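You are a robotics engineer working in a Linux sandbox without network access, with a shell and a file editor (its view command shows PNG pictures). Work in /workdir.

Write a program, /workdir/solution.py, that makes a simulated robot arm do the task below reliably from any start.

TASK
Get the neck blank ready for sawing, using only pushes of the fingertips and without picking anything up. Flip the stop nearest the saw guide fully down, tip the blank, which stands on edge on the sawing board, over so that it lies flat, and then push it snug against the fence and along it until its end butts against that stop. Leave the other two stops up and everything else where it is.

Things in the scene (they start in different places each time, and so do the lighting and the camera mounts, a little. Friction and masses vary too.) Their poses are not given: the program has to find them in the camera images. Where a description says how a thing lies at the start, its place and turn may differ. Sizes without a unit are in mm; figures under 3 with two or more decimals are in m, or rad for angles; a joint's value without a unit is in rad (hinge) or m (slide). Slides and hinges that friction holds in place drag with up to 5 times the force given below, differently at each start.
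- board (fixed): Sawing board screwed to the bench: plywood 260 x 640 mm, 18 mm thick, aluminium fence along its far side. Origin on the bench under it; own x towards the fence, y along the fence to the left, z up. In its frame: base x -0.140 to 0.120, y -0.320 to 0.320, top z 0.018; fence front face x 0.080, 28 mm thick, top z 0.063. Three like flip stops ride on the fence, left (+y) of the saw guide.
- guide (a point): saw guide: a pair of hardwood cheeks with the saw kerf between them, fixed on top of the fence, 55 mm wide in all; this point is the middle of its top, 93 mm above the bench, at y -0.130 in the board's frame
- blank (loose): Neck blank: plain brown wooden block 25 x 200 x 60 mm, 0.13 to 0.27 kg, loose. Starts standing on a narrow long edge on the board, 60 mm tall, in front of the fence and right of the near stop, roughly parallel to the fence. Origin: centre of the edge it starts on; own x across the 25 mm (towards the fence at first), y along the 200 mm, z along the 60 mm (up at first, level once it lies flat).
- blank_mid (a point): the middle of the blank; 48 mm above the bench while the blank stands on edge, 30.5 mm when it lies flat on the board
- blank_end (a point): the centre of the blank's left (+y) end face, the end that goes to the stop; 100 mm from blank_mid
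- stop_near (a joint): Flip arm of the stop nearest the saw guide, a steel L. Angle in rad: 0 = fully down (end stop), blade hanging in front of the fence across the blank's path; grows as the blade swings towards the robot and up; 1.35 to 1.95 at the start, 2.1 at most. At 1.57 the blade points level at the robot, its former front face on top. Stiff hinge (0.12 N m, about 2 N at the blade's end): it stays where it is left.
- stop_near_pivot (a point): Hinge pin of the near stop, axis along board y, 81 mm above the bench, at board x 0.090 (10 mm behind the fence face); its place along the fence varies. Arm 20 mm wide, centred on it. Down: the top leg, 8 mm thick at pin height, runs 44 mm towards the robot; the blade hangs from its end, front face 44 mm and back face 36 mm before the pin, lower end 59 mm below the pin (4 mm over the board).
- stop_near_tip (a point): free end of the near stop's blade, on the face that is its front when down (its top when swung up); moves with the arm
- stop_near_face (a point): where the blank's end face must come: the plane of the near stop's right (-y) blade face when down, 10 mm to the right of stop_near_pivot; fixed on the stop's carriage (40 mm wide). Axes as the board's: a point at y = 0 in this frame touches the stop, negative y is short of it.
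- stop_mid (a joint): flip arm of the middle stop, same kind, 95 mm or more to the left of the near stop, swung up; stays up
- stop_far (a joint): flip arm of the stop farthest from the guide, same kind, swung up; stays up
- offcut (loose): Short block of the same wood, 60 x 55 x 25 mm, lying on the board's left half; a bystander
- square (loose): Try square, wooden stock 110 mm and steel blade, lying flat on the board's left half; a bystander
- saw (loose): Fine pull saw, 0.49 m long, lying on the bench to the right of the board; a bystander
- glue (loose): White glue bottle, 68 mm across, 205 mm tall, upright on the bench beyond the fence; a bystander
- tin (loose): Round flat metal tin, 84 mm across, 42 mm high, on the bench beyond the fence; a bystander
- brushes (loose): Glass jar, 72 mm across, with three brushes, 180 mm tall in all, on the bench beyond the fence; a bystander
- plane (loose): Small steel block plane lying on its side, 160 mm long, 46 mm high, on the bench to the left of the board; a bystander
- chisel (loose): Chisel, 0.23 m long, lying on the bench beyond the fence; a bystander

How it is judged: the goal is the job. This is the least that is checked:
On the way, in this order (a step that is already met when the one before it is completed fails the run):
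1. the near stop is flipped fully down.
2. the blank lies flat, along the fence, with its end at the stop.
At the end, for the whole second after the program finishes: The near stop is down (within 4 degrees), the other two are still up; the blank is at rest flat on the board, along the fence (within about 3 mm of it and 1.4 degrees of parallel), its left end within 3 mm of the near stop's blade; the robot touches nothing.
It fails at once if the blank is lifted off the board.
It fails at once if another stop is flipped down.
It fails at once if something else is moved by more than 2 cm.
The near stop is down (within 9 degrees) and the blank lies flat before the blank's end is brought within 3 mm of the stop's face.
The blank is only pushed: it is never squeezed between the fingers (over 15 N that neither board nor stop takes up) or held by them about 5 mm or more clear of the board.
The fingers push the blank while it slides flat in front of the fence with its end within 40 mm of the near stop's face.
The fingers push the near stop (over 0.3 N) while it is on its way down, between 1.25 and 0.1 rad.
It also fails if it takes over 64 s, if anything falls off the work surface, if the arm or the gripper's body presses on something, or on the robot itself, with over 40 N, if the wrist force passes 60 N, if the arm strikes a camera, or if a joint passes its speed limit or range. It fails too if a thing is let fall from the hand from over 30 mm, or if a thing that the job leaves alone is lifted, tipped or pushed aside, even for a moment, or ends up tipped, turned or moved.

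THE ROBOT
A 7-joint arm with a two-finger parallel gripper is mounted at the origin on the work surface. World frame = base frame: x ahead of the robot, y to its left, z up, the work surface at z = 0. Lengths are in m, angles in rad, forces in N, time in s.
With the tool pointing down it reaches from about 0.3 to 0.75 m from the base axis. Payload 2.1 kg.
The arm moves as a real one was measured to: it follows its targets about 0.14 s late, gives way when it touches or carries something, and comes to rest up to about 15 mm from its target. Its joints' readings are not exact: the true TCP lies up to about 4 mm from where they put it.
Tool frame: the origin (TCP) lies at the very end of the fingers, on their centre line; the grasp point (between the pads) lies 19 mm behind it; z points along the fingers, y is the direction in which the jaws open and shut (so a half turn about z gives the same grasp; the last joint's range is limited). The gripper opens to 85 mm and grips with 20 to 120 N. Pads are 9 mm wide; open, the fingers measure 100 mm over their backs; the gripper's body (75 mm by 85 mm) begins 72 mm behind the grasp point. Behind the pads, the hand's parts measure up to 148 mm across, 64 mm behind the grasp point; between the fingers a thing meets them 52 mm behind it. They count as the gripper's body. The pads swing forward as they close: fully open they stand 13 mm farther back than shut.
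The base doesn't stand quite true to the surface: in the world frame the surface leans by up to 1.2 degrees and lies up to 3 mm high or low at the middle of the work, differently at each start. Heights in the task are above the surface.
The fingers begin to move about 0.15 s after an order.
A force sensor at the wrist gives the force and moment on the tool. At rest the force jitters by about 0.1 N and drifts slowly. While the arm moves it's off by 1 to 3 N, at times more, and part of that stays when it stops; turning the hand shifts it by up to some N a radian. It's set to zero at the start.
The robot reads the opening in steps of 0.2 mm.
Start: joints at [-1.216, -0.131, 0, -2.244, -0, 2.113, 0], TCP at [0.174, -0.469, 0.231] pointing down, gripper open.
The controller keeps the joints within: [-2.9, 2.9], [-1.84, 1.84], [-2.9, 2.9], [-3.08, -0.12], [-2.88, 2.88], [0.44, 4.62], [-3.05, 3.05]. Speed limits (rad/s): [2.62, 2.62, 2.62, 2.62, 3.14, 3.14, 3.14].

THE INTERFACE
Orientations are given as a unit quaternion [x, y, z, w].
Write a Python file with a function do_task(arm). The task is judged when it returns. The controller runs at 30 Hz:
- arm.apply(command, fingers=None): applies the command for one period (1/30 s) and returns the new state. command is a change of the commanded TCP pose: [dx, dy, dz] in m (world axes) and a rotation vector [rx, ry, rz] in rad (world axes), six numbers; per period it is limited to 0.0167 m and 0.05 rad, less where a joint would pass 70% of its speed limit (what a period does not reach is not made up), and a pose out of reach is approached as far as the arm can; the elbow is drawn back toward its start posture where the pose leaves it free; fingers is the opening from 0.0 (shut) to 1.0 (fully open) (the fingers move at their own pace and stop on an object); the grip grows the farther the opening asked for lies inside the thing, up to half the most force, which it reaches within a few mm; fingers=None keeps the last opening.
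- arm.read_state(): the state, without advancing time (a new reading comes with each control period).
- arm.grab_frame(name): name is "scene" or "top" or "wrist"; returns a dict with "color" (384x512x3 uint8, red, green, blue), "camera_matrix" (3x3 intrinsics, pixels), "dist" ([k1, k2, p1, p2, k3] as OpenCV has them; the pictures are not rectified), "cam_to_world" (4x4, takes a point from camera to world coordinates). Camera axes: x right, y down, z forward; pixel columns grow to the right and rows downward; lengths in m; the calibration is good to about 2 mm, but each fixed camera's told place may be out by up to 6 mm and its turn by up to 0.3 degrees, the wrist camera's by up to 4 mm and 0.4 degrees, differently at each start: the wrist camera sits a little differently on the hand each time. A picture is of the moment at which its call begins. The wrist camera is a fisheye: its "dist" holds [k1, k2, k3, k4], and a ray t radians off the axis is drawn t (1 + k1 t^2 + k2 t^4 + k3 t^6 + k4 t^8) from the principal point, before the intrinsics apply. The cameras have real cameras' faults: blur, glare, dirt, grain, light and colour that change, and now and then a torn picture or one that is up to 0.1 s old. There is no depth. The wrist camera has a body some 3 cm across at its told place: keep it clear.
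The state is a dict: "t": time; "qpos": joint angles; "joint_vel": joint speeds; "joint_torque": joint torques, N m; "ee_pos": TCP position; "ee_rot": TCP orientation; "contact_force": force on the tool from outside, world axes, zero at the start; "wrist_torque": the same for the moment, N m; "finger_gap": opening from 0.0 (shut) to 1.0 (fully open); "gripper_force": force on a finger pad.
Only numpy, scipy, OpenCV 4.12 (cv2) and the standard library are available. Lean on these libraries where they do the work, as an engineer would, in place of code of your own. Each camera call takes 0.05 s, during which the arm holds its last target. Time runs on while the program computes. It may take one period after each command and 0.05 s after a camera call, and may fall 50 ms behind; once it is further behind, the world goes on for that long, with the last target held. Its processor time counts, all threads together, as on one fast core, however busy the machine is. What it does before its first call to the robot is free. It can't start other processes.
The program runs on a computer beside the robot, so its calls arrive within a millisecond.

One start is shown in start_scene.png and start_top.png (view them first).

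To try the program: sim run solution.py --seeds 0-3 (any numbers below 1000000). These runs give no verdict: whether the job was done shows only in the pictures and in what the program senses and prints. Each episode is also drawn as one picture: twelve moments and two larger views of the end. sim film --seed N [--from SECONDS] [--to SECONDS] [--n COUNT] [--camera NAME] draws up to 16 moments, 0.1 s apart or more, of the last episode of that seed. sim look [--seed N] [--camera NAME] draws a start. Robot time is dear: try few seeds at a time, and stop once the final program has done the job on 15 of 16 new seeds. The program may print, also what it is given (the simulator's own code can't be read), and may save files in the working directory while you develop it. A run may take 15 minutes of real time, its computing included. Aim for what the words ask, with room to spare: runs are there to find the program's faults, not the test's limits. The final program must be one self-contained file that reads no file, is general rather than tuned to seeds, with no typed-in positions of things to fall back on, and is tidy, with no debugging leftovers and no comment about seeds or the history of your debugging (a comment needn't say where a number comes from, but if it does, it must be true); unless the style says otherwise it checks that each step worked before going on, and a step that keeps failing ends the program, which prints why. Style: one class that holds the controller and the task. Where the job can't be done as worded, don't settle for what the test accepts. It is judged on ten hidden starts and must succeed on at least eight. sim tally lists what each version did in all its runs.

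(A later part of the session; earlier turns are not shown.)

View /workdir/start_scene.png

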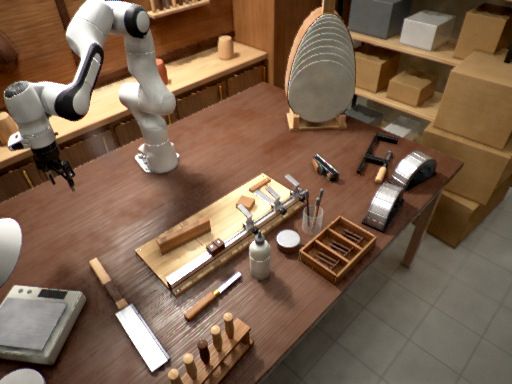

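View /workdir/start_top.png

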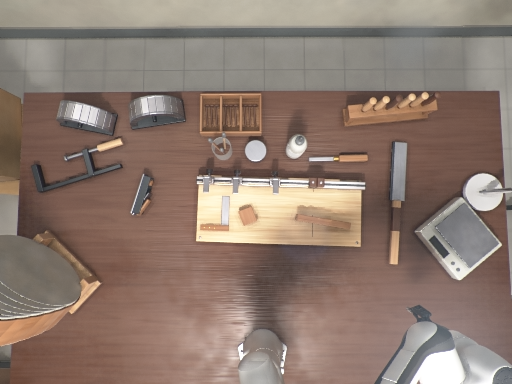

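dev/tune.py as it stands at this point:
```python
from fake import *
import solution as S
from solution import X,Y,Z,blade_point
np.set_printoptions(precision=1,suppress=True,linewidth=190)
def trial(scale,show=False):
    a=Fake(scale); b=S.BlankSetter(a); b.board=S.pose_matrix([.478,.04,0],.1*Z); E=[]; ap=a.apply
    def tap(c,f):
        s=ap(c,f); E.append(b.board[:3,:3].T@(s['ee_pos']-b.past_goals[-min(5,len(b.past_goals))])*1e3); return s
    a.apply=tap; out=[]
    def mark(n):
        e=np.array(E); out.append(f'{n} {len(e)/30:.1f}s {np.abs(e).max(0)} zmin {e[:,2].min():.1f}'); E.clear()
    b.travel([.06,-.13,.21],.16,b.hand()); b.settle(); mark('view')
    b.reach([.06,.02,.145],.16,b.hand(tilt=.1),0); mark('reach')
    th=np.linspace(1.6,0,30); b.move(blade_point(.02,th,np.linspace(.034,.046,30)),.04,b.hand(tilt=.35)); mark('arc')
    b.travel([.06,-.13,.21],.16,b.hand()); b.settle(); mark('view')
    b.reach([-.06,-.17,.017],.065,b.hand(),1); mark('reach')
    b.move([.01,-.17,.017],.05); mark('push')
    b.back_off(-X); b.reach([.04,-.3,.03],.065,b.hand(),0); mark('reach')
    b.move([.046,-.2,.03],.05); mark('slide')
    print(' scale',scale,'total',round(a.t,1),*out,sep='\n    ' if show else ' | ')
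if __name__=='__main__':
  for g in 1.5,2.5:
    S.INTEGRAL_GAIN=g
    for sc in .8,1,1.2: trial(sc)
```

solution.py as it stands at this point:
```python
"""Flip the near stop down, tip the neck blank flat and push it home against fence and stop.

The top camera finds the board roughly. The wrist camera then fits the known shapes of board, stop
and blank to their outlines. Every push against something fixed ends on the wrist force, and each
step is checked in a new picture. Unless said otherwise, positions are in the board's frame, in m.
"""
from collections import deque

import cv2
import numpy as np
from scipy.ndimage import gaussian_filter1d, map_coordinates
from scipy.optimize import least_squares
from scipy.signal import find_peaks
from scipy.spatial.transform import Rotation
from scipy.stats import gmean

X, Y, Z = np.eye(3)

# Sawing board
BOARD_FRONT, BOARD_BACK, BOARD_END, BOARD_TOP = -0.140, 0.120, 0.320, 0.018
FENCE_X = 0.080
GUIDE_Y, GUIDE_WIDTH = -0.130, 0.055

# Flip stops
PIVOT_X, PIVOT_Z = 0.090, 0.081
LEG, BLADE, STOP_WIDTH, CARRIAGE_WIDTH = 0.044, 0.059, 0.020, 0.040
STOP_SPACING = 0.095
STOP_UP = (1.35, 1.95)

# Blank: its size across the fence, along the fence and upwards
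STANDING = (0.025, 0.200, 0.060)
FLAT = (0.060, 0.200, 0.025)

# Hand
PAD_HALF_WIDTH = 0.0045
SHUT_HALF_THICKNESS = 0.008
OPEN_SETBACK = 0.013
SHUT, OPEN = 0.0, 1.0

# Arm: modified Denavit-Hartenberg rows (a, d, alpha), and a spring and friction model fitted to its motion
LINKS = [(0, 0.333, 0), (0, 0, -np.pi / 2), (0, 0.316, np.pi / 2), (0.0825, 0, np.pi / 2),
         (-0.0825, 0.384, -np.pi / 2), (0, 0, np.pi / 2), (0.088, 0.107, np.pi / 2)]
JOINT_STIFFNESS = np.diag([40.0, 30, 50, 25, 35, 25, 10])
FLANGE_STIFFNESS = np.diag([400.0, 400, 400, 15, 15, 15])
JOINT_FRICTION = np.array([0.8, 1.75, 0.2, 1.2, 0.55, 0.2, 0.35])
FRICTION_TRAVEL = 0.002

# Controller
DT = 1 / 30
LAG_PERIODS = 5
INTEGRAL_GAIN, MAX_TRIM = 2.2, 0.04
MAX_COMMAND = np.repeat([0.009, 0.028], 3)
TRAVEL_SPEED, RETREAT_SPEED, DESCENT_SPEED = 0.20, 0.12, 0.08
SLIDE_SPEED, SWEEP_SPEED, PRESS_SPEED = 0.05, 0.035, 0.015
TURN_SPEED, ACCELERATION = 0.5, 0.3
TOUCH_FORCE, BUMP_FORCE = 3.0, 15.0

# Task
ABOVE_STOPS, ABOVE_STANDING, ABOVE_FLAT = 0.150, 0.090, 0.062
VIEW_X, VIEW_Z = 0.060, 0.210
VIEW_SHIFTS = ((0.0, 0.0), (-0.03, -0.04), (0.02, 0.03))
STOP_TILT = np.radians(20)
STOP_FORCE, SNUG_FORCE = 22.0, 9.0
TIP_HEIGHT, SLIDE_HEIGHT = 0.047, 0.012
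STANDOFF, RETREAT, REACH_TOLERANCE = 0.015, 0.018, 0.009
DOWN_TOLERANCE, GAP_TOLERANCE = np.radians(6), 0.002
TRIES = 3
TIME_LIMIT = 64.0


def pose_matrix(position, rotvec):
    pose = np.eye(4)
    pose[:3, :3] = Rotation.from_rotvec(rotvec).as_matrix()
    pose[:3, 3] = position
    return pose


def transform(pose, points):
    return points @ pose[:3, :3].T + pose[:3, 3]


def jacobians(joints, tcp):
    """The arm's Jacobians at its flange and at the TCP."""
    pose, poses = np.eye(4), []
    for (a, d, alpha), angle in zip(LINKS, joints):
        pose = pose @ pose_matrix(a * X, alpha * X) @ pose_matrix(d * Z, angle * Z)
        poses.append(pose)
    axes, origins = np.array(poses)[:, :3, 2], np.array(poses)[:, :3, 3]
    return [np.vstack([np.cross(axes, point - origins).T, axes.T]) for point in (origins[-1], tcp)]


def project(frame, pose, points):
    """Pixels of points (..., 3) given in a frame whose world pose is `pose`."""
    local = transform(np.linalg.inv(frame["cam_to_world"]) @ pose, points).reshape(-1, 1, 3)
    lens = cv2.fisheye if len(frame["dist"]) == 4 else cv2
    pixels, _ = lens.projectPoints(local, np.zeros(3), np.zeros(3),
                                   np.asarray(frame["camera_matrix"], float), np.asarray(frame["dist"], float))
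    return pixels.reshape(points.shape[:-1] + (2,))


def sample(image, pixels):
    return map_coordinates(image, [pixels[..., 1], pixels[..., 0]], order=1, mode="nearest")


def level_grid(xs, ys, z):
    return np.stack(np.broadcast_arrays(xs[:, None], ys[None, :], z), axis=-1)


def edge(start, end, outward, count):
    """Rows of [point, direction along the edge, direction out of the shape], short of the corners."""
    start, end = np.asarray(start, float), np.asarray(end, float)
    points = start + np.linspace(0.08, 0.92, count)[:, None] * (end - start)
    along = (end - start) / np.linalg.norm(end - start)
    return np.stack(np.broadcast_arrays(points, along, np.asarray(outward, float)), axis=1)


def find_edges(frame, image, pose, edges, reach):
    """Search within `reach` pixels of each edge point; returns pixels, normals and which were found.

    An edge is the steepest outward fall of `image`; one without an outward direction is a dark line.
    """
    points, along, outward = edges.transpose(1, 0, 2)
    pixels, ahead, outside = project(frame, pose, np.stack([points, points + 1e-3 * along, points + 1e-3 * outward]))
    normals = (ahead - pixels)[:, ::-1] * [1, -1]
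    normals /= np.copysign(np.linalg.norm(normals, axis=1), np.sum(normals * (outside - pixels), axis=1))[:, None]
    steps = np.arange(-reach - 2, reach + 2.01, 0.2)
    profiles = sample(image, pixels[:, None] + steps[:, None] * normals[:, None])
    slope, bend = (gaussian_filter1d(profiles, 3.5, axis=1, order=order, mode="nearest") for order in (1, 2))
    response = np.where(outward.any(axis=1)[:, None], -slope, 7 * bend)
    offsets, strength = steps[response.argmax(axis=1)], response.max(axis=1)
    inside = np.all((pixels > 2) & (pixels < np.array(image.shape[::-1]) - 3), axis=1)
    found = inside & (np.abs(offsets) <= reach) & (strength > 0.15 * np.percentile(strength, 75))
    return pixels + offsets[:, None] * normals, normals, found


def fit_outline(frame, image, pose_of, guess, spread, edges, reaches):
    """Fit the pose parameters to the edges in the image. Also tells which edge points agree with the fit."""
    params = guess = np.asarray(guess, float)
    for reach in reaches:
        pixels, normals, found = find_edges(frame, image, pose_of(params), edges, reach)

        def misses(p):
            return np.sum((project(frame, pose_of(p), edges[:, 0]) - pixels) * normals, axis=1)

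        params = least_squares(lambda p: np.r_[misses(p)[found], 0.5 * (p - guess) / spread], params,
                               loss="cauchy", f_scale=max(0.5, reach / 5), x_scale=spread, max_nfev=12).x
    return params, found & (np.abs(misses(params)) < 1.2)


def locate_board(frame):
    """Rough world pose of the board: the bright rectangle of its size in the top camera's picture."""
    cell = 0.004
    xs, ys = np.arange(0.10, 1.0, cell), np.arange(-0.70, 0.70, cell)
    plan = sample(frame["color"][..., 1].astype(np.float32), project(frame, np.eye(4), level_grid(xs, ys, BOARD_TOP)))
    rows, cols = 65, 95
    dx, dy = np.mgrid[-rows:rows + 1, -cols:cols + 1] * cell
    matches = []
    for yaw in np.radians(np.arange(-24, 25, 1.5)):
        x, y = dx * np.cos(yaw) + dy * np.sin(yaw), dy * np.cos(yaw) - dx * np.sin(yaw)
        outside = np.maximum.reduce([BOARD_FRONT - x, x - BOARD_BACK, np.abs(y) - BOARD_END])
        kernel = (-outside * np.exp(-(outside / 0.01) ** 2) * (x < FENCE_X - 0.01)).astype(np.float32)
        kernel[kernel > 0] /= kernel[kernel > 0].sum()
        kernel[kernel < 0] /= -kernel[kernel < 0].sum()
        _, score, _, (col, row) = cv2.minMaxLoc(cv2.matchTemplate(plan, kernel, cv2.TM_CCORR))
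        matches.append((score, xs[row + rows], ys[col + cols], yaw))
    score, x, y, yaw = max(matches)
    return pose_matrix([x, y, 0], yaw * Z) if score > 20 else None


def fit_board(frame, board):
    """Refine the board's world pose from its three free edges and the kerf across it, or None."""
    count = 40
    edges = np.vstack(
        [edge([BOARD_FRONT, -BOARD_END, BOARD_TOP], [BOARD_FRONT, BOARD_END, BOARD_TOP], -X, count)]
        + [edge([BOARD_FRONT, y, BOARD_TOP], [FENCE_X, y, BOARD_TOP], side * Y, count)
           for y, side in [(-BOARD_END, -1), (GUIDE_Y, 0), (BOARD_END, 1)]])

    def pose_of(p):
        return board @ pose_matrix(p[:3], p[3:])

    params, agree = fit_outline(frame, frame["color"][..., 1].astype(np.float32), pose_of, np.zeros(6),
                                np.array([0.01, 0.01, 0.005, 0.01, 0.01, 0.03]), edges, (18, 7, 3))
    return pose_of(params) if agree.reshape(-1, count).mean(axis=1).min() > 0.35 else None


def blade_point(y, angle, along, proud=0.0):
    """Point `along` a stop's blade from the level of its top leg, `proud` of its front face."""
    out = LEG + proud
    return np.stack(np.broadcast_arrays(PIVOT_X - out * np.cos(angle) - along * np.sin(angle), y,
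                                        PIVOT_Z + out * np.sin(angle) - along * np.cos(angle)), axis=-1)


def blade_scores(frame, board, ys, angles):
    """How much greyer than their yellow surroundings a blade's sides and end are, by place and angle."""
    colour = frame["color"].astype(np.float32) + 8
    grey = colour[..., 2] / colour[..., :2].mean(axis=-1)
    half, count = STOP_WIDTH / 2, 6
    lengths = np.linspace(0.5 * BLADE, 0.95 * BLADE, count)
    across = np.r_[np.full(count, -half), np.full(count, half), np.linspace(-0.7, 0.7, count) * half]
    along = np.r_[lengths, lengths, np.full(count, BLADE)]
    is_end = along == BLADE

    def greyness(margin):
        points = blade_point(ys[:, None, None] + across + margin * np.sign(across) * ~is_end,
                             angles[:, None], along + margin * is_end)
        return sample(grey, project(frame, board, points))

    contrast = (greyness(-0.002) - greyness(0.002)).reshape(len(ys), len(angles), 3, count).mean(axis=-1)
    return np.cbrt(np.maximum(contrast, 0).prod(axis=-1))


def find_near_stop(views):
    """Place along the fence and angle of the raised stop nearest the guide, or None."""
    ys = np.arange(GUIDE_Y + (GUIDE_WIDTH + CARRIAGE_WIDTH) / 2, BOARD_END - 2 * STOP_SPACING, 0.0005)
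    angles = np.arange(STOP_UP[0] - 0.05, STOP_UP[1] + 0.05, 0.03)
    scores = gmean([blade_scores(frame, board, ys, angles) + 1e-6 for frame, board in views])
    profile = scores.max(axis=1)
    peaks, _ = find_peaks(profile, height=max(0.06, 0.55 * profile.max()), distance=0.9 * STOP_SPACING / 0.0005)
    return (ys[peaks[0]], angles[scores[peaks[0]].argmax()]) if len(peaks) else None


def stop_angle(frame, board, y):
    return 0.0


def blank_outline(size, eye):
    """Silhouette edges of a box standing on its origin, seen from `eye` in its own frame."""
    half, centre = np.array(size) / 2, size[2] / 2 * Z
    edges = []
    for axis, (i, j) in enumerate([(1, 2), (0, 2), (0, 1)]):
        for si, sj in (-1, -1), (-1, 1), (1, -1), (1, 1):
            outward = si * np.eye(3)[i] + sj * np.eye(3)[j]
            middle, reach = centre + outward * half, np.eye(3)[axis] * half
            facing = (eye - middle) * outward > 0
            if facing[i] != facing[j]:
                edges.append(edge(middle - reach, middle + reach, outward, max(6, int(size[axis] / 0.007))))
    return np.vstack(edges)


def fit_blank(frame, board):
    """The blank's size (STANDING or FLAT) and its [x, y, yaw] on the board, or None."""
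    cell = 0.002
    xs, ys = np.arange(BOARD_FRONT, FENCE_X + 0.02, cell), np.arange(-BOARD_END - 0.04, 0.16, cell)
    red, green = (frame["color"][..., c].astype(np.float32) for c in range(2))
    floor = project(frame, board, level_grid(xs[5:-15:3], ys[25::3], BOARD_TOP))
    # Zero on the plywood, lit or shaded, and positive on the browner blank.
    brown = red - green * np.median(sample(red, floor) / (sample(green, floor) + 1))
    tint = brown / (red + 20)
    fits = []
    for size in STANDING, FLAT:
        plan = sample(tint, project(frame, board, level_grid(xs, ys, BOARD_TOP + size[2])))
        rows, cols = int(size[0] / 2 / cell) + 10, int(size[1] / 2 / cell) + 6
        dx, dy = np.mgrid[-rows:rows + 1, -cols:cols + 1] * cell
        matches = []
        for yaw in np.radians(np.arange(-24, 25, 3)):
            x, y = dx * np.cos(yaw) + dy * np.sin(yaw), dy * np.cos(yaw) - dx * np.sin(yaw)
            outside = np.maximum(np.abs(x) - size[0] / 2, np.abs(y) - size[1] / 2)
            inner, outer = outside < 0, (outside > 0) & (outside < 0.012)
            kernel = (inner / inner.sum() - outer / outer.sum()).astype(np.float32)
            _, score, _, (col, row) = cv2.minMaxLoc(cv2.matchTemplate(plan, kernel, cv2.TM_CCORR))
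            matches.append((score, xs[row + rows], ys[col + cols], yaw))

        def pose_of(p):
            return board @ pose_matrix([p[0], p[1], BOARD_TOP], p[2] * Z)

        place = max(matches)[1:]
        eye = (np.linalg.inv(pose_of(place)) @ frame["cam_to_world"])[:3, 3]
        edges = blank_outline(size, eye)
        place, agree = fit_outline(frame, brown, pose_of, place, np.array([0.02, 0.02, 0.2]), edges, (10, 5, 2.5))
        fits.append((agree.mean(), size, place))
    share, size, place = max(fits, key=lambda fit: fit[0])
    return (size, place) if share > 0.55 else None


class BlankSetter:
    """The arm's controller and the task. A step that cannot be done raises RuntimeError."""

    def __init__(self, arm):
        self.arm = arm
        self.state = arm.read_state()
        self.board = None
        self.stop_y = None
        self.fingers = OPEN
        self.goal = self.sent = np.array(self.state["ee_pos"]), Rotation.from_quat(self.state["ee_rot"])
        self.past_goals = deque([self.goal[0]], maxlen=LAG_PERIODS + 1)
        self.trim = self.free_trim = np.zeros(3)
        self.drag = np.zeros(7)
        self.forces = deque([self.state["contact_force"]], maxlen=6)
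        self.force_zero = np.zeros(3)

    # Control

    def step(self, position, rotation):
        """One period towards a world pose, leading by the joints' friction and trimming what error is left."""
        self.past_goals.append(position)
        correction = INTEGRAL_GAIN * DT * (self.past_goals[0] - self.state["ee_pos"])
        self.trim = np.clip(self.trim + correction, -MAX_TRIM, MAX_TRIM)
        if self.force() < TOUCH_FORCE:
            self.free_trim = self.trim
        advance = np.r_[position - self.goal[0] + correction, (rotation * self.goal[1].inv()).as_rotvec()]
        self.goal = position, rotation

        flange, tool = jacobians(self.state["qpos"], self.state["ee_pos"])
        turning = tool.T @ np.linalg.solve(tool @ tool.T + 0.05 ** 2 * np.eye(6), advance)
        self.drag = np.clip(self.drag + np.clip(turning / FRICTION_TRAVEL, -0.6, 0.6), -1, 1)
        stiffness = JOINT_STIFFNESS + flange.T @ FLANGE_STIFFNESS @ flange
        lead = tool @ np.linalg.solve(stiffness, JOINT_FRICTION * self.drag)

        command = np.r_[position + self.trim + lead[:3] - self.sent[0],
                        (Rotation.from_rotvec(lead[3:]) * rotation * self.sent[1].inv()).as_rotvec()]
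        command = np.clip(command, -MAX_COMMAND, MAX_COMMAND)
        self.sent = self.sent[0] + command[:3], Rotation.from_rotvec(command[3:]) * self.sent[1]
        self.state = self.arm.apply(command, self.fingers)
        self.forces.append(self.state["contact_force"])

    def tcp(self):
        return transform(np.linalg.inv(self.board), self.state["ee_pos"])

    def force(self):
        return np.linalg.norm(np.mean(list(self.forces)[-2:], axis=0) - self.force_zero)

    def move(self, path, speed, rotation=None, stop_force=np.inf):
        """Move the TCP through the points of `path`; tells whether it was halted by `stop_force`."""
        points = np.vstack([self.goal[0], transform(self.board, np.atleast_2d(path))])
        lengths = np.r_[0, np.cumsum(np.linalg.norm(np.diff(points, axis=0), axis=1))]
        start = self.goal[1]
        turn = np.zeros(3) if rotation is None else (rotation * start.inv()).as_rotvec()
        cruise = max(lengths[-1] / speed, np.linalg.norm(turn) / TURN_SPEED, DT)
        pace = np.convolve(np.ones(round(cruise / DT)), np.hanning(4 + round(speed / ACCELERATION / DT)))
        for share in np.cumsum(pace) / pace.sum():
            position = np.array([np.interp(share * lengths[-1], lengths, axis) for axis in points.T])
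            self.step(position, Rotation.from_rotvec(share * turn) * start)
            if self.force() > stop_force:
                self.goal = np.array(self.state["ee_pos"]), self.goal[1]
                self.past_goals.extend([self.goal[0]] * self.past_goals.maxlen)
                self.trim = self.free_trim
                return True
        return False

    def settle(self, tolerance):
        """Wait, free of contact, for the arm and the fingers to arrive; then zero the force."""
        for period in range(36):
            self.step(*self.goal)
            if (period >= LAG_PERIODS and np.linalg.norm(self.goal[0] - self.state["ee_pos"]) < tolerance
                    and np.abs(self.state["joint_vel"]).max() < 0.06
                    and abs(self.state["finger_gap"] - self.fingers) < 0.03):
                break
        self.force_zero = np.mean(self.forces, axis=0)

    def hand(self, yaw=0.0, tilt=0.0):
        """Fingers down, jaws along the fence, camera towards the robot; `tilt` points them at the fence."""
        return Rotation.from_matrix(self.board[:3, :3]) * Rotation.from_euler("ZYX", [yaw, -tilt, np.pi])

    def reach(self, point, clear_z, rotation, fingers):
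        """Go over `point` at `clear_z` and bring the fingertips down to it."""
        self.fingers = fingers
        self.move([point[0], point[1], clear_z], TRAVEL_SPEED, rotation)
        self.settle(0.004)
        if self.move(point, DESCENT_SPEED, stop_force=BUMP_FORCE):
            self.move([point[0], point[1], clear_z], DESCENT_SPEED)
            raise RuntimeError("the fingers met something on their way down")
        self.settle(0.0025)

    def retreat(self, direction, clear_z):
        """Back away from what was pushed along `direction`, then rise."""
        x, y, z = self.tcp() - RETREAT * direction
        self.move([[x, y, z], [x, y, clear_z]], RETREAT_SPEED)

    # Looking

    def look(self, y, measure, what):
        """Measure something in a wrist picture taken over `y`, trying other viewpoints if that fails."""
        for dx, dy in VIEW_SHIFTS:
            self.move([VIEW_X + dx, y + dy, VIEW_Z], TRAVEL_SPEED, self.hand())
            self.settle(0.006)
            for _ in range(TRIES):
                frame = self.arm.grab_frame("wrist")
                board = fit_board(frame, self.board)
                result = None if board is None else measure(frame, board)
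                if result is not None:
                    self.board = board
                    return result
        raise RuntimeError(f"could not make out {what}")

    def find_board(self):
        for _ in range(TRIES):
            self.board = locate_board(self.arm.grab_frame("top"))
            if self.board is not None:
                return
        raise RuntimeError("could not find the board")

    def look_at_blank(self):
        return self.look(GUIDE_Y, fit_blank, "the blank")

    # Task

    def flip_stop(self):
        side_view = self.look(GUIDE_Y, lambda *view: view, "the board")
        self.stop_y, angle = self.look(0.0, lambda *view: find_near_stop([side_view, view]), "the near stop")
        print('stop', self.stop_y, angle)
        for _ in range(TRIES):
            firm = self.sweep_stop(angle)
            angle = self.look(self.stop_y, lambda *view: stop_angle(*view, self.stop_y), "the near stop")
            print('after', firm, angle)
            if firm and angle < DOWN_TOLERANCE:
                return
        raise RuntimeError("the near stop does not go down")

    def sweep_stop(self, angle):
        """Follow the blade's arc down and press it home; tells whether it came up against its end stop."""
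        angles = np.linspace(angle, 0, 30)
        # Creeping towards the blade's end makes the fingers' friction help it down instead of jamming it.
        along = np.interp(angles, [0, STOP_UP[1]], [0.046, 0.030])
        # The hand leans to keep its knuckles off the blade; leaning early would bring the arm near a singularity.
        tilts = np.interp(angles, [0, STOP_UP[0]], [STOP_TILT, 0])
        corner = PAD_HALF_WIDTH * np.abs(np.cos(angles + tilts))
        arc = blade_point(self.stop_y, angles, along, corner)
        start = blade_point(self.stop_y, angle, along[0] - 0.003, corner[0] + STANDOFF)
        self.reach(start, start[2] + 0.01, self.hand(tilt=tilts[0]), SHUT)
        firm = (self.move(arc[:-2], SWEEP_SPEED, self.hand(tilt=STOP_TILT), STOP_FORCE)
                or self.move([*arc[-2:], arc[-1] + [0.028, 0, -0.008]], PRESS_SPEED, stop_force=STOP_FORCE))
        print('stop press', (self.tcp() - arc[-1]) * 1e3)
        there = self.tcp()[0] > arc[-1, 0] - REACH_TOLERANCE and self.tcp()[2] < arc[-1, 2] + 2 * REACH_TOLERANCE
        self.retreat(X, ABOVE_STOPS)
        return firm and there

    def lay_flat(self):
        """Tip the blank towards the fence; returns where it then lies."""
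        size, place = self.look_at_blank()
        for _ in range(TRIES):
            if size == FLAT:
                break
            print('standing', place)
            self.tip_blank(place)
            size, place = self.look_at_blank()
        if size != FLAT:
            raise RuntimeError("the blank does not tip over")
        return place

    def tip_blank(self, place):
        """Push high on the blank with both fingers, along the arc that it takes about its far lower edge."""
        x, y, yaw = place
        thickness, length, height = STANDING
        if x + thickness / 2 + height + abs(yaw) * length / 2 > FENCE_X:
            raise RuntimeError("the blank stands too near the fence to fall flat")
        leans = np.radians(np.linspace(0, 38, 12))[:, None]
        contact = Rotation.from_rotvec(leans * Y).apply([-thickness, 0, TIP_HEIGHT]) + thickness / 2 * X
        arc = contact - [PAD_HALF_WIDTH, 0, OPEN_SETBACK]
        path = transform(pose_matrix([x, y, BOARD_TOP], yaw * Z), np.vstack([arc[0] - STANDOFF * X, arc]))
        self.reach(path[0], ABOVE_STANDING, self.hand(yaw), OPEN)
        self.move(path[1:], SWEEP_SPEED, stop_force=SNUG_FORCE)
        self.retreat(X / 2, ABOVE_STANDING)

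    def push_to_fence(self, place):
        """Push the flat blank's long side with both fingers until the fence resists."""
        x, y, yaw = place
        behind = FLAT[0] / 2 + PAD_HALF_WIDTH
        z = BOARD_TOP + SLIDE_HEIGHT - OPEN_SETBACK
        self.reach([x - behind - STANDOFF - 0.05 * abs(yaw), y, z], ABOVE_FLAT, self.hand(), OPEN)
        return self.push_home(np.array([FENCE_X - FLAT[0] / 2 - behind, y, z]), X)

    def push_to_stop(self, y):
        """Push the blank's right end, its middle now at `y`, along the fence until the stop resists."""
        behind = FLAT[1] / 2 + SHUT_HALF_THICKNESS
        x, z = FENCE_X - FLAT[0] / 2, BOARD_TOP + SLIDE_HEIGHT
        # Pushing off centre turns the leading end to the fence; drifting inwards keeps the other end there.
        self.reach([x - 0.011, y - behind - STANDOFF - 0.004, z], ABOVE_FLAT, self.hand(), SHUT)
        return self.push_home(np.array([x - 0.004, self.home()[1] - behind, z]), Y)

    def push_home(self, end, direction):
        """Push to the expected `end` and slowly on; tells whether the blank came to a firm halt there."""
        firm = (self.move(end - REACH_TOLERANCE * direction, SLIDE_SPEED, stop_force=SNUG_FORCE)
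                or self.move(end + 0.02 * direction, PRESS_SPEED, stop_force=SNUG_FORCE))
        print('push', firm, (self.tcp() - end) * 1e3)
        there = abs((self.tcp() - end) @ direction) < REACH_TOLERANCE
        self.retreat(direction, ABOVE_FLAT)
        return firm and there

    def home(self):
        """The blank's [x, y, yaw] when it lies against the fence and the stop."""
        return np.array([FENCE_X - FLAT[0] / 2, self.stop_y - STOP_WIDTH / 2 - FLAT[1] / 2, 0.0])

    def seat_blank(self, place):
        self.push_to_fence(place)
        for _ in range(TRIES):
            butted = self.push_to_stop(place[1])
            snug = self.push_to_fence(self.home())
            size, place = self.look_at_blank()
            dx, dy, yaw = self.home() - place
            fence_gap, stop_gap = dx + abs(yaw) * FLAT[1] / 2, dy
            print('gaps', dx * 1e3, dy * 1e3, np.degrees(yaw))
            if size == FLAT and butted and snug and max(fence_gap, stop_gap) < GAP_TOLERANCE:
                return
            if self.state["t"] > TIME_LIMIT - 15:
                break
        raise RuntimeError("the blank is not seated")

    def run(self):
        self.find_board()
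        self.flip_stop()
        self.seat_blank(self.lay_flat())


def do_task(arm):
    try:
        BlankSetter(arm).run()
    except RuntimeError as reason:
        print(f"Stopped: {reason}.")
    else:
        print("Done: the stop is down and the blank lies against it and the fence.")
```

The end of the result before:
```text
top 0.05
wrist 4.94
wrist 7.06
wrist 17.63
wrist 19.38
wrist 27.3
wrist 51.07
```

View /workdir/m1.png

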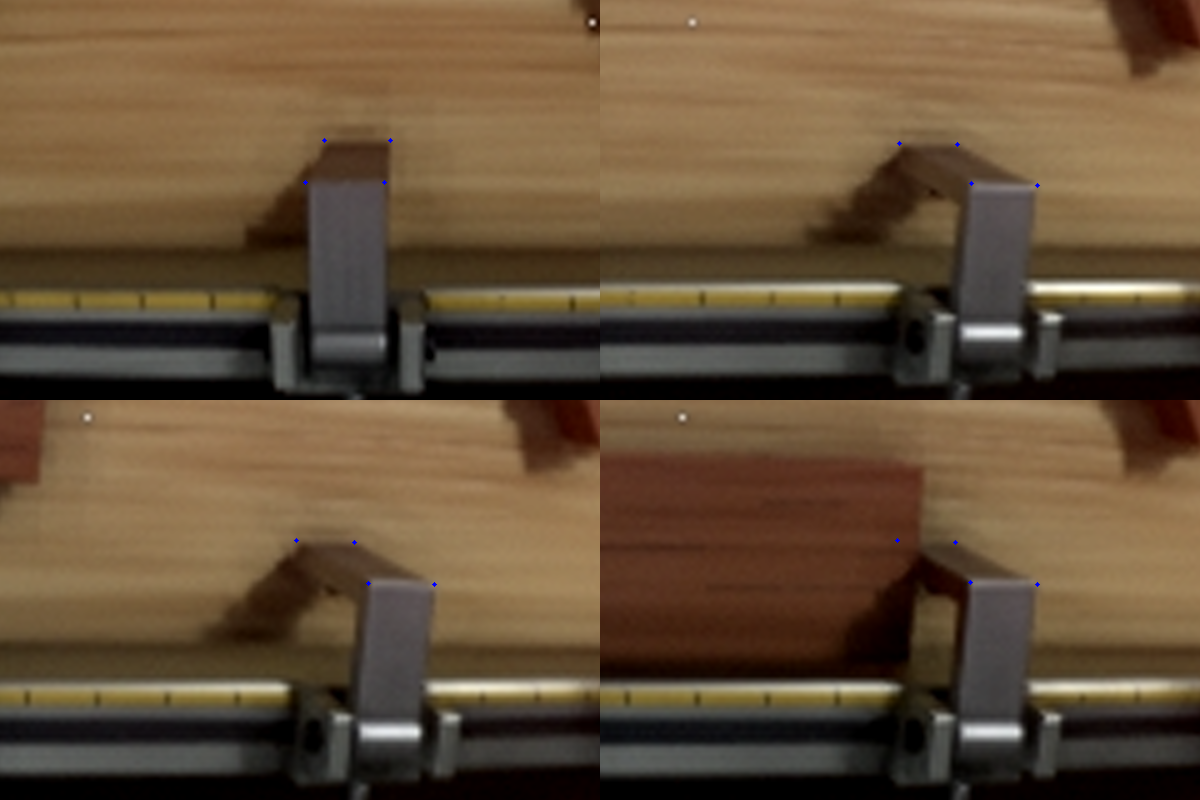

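```bash
cd /workdir; python3 - <<'E'
s=open('solution.py').read()
a=s.index('def blade_point'); b=s.index('def blank_outline')
s=s[:a]+'''def stop_point(y, angle, out, down):
    """Point of a stop's arm that lies `out` before its pin and `down` below it when the stop is down."""
    return np.stack(np.broadcast_arrays(PIVOT_X - out * np.cos(angle) - down * np.sin(angle), y,
                                        PIVOT_Z + out * np.sin(angle) - down * np.cos(angle)), axis=-1)


def face_scores(frame, board, ys, angles, face):
    """How much greyer than its surroundings a face of a stop is at its sides and end, by place and angle."""
    colour = frame["color"].astype(np.float32) + 8
    grey = colour[..., 2] / colour[..., :2].mean(axis=-1)
    start, end = np.array(face)
    length, half, count = np.linalg.norm(end - start), STOP_WIDTH / 2, 6
    across = np.r_[np.full(count, -half), np.full(count, half), np.linspace(-0.7, 0.7, count) * half]
    shares = np.r_[np.tile(np.linspace(0, 0.9, count), 2), np.ones(count)]
    is_end = shares == 1

    def greyness(margin):
        out, down = (start + np.outer(shares + margin / length * is_end, end - start)).T
        y = ys[:, None, None] + across + margin * np.sign(across) * ~is_end
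        return sample(grey, project(frame, board, stop_point(y, angles[:, None], out, down)))

    contrast = (greyness(-0.0015) - greyness(0.0015)).reshape(len(ys), len(angles), 3, count).mean(axis=-1)
    return gmean(np.maximum(contrast, 1e-4), axis=-1)


def find_near_stop(views):
    """Place along the fence and angle of the raised stop nearest the guide, or None."""
    cell = 0.0005
    ys = np.arange(GUIDE_Y + (GUIDE_WIDTH + CARRIAGE_WIDTH) / 2, BOARD_END - 2 * STOP_SPACING, cell)
    angles = np.arange(STOP_UP[0] - 0.05, STOP_UP[1] + 0.05, 0.03)
    scores = gmean([face_scores(frame, board, ys, angles, BLADE_FACE) for frame, board in views])
    profile = scores.max(axis=1)
    peaks, _ = find_peaks(profile, height=max(MIN_CONTRAST, 0.55 * profile.max()), distance=0.9 * STOP_SPACING / cell)
    return (ys[peaks[0]], angles[scores[peaks[0]].argmax()]) if len(peaks) else None


def stop_looks_down(frame, board, y):
    """Whether the stop at `y`, seen from one side, shows its top leg level rather than raised."""
    angles = np.arange(-0.2, 0.8, 0.01)
    scores = face_scores(frame, board, np.array([y]), angles, LEG_FACE)[0]
    print('leg', np.degrees(angles[scores.argmax()]), scores.max())
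    return scores.max() > MIN_CONTRAST and angles[scores.argmax()] < DOWN_TOLERANCE


'''+s[b:]
s=s.replace('''LEG, BLADE, STOP_WIDTH, CARRIAGE_WIDTH = 0.044, 0.059, 0.020, 0.040
''','''LEG, LEG_THICKNESS, BLADE = 0.044, 0.008, 0.059
STOP_WIDTH, CARRIAGE_WIDTH = 0.020, 0.040
''').replace('''STOP_UP = (1.35, 1.95)
''','''STOP_UP = (1.35, 1.95)
# The outer halves of the faces that look up when a stop is raised and when it is down, as (out, down) of the pin
BLADE_FACE = ((LEG, BLADE / 2), (LEG, BLADE))
LEG_FACE = ((LEG / 2, -LEG_THICKNESS / 2), (LEG, -LEG_THICKNESS / 2))
MIN_CONTRAST = 0.05
''')
a=s.index('    def settle'); b=s.index('    def hand')
s=s[:a]+'''    def settle(self, tolerance, max_joint_speed=np.inf):
        """Wait, free of contact, for the arm and the fingers to arrive; then zero the force."""
        for period in range(round(1.2 / DT)):
            self.step(*self.goal)
            if (period >= 3 and np.linalg.norm(self.goal[0] - self.state["ee_pos"]) < tolerance
                    and np.abs(self.state["joint_vel"]).max() < max_joint_speed
                    and abs(self.state["finger_gap"] - self.fingers) < 0.03):
                break
        self.force_zero = np.mean(self.forces, axis=0)

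'''+s[b:]
s=s.replace("self.settle(0.004)","self.settle(0.005)").replace("self.settle(0.0025)","self.settle(0.003)").replace("self.settle(0.006)","self.settle(0.008, 0.05)")
s=s.replace("position - self.goal[0] + correction,","position - self.goal[0] + correction / 2,")
a=s.index('    def look_at_blank'); b=s.index('    def tip_blank')
s=s[:a]+'''    def survey(self):
        """Whether the near stop is down, and the blank's size (STANDING or FLAT) and [x, y, yaw]."""
        def measure(frame, board):
            blank = fit_blank(frame, board)
            return blank and (stop_looks_down(frame, board, self.stop_y), *blank)

        return self.look(GUIDE_Y, measure, "the blank")

    # Task

    def flip_stop(self):
        """Flip the near stop down; returns the blank's size and place as seen afterwards."""
        side_view = self.look(GUIDE_Y, lambda *view: view, "the board")
        self.stop_y, angle = self.look(0.0, lambda *view: find_near_stop([side_view, view]), "the near stop")
        print('stop', self.stop_y, angle)
        for _ in range(TRIES):
            firm = self.sweep_stop(angle)
            down, size, place = self.survey()
            if firm and down:
                return size, place
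        raise RuntimeError("the near stop does not go down")

    def sweep_stop(self, angle):
        """Follow the blade's arc down and press it home; tells whether it came up against its end stop."""
        angles = np.linspace(angle, 0, 30)
        # Creeping towards the blade's end makes the fingers' friction help it down instead of jamming it.
        down = np.interp(angles, [0, STOP_UP[1]], [0.044, 0.029])
        # The hand leans to keep its knuckles off the blade; leaning early would bring the arm near a singularity.
        tilts = np.interp(angles, [0, STOP_UP[0]], [STOP_TILT, 0])
        out = LEG + PAD_HALF_WIDTH * np.abs(np.cos(angles + tilts))
        arc = stop_point(self.stop_y, angles, out, down)
        start = stop_point(self.stop_y, angle, out[0] + STANDOFF, down[0] - 0.003)
        self.reach(start, max(ABOVE_STOPS, start[2] + 0.01), self.hand(tilt=tilts[0]), SHUT)
        firm = (self.move(arc[:-2], SWEEP_SPEED, self.hand(tilt=STOP_TILT), STOP_FORCE)
                or self.move([*arc[-2:], arc[-1] + [0.028, 0, -0.008]], PRESS_SPEED, stop_force=STOP_FORCE))
        print('stop press', (self.tcp() - arc[-1]) * 1e3)
        there = np.all(np.abs(self.tcp() - arc[-1]) < REACH_TOLERANCE)
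        self.retreat(X, ABOVE_STOPS)
        return firm and there

    def lay_flat(self, size, place):
        """Tip the blank towards the fence; returns where it then lies."""
        for _ in range(TRIES):
            if size == STANDING:
                print('standing', place)
                self.tip_blank(place)
                _, size, place = self.survey()
            if size == FLAT:
                print('flat', place)
                return place
        raise RuntimeError("the blank does not tip over")

'''+s[b:]
a=s.index('    def push_home'); b=s.index('def do_task')
s=s[:a]+'''    def push_home(self, end, direction):
        """Push to just short of the expected `end`, then slowly on; tells whether the blank halted there."""
        firm = (self.move(end - 0.006 * direction, SLIDE_SPEED, stop_force=SNUG_FORCE)
                or self.move(end + 0.025 * direction, PRESS_SPEED, stop_force=SNUG_FORCE))
        print('push', firm, (self.tcp() - end) * 1e3)
        there = abs((self.tcp() - end) @ direction) < REACH_TOLERANCE
        self.retreat(direction, ABOVE_FLAT)
        return firm and there

    def home(self):
        """The blank's [x, y, yaw] when it lies against the fence and the stop."""
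        return np.array([FENCE_X - FLAT[0] / 2, self.stop_y - STOP_WIDTH / 2 - FLAT[1] / 2, 0.0])

    def seat_blank(self, place):
        """Push the flat blank to the fence, along it to the stop, and to the fence once more."""
        for _ in range(TRIES):
            if self.push_to_fence(place):
                break
            _, _, place = self.survey()
        else:
            raise RuntimeError("the blank does not reach the fence")
        butted = self.push_to_stop(place[1])
        snug = butted and self.push_to_fence(self.home())
        for retries_left in reversed(range(TRIES)):
            down, size, place = self.survey()
            if not down or size != FLAT:
                raise RuntimeError("the stop or the blank has not stayed down")
            dx, dy, yaw = self.home() - place
            print('gaps', dx * 1e3, dy * 1e3, np.degrees(yaw), self.state['t'])
            butted = butted and abs(dy) < GAP_TOLERANCE
            snug = snug and dx + abs(yaw) * FLAT[1] / 2 < GAP_TOLERANCE
            if butted and snug:
                return
            if not retries_left or self.state["t"] > TIME_LIMIT - RETRY_TIME:
                break
            if butted:
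                snug = self.push_to_fence(place)
            else:
                butted, snug = self.push_to_stop(place[1]), True
        raise RuntimeError(f"the blank is not confirmed against the {'fence' if butted else 'stop'}")

    def run(self):
        self.find_board()
        size, place = self.flip_stop()
        place = self.lay_flat(size, place)
        self.seat_blank(place)


'''+s[b:]
s=s.replace("TIME_LIMIT = 64.0","TIME_LIMIT, RETRY_TIME = 64.0, 12.0").replace("0.015, 0.018, 0.009","0.015, 0.018, 0.012")
open('solution.py','w').write(s)
E
cd dev; sed -i 's/from solution import X,Y,Z,blade_point/from solution import X,Y,Z/' tune.py; cd ..; python3 - <<'E'
import sys,pickle,glob; sys.path.insert(0,'/workdir')
from solution import *
d=pickle.load(open(glob.glob('data/r_0.478*')[0],'rb'))
V=[(f,fit_board(f,B)) for n,t,f,B,y in d['F'][1:]]
y,a=find_near_stop(V[:2]); print(y,a)
for v in V: print(stop_looks_down(*v,y))
for p in sorted(glob.glob('data/p1*')):
    d=pickle.load(open(p,'rb')); b0=locate_board(d['top'][0]); V=[(f,fit_board(f,b0)) for s,f in d['F'][:2]]
    y,a=find_near_stop(V); print(y,a,stop_looks_down(*V[0],y))
E
cat solution.py dev/wrap.py > dev/run.py; sim run dev/run.py --seeds 2-4
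```

```text
0.019000000000000086 1.6000000000000003
leg 12.605071492878132 0.008646478
False
leg 20.626480624709664 0.08703895
False
leg -1.145915590261638 0.3707597
True
leg -3.437746770784933 0.25668404
True
leg -1.7188733853924616 0.23561925
True
leg -4.0107045659157565 0.305277
True
leg -3.437746770784933 0.005535894
0.017000000000000084 1.3900000000000001 False
leg 21.772396214971312 0.006851992
0.019000000000000086 1.6000000000000003 False
leg -10.313240312354818 0.0014340437
0.0330000000000001 1.3900000000000001 False
seed 2: ran (45.33 s, 0.49 s of it while the program computed)
  peaks (forces smoothed over 0.04 s; joint_speed as a share of its limit): {'wrist_N': 21.36, 'joint_speed': 0.28}
  printed:
    stop 0.0325000000000001 1.3900000000000001
    stop press [-2.492 -0.153 -3.932]
    leg -0.5729577951308142 0.15229589
    standing [-0.031 -0.161 -0.094]
    leg 9.54166404439055e-15 0.14643306
    flat [ 0.011 -0.165 -0.094]
    push True [-5.916 -0.197  1.602]
    push True [ 0.227  1.402 -0.058]
    push True [-6.035 -0.476  1.068]
    leg -1.145915590261638 0.13143726
    gaps -0.3862613324590175 -0.3327245031586462 0.010499430812258424 43.8833
    Done: the stop is down and the blank lies against it and the fence.
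    /workdir/data/r_0.494_-0.066.pkl
seed 3: ran (52.5 s, 0.9 s of it while the program computed)
  peaks (forces smoothed over 0.04 s; joint_speed as a share of its limit): {'wrist_N': 25.48, 'joint_speed': 0.29}
  printed:
    stop 0.019000000000000086 1.4500000000000002
    stop press [-0.019  0.775 -6.61 ]
    leg -1.145915590261638 0.27741638
    standing [-0.049 -0.162 -0.062]
    leg 9.54166404439055e-15 0.28037292
    flat [-0.006 -0.165 -0.06 ]
    push True [-3.388 -0.595  0.327]
    push True [ 0.006  3.29  -0.338]
    push True [-3.52  -0.392 -0.118]
    Stopped: could not make out the blank.
    /workdir/data/r_0.537_0.057.pkl
seed 4: ran (46.23 s, 0.43 s of it while the program computed)
  peaks (forces smoothed over 0.04 s; joint_speed as a share of its limit): {'wrist_N': 22.22, 'joint_speed': 0.28}
  printed:
    stop 0.016000000000000084 1.4800000000000002
    stop press [ 0.808 -0.216 -3.05 ]
    leg 2.864788975654128 0.22331795
    standing [-0.03  -0.152  0.034]
    leg 1.7188733853924807 0.20391431
    flat [ 0.012 -0.151  0.029]
    push True [-11.995   0.347   1.633]
    push True [-0.352  3.158  0.835]
    push True [-3.54  -0.556  0.37 ]
    leg 0.5729577951308332 0.25049374
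    gaps -2.0277292422224704 -0.9982613927811829 0.009066113569433577 44.8
    Done: the stop is down and the blank lies against it and the fence.
    /workdir/data/r_0.526_0.027.pkl
seed 2 drawn, picture: /workdir/pics/film_9_2.png
seed 3 drawn, picture: /workdir/pics/film_9_3.png
seed 4 drawn, picture: /workdir/pics/film_9_4.png
3 run
```

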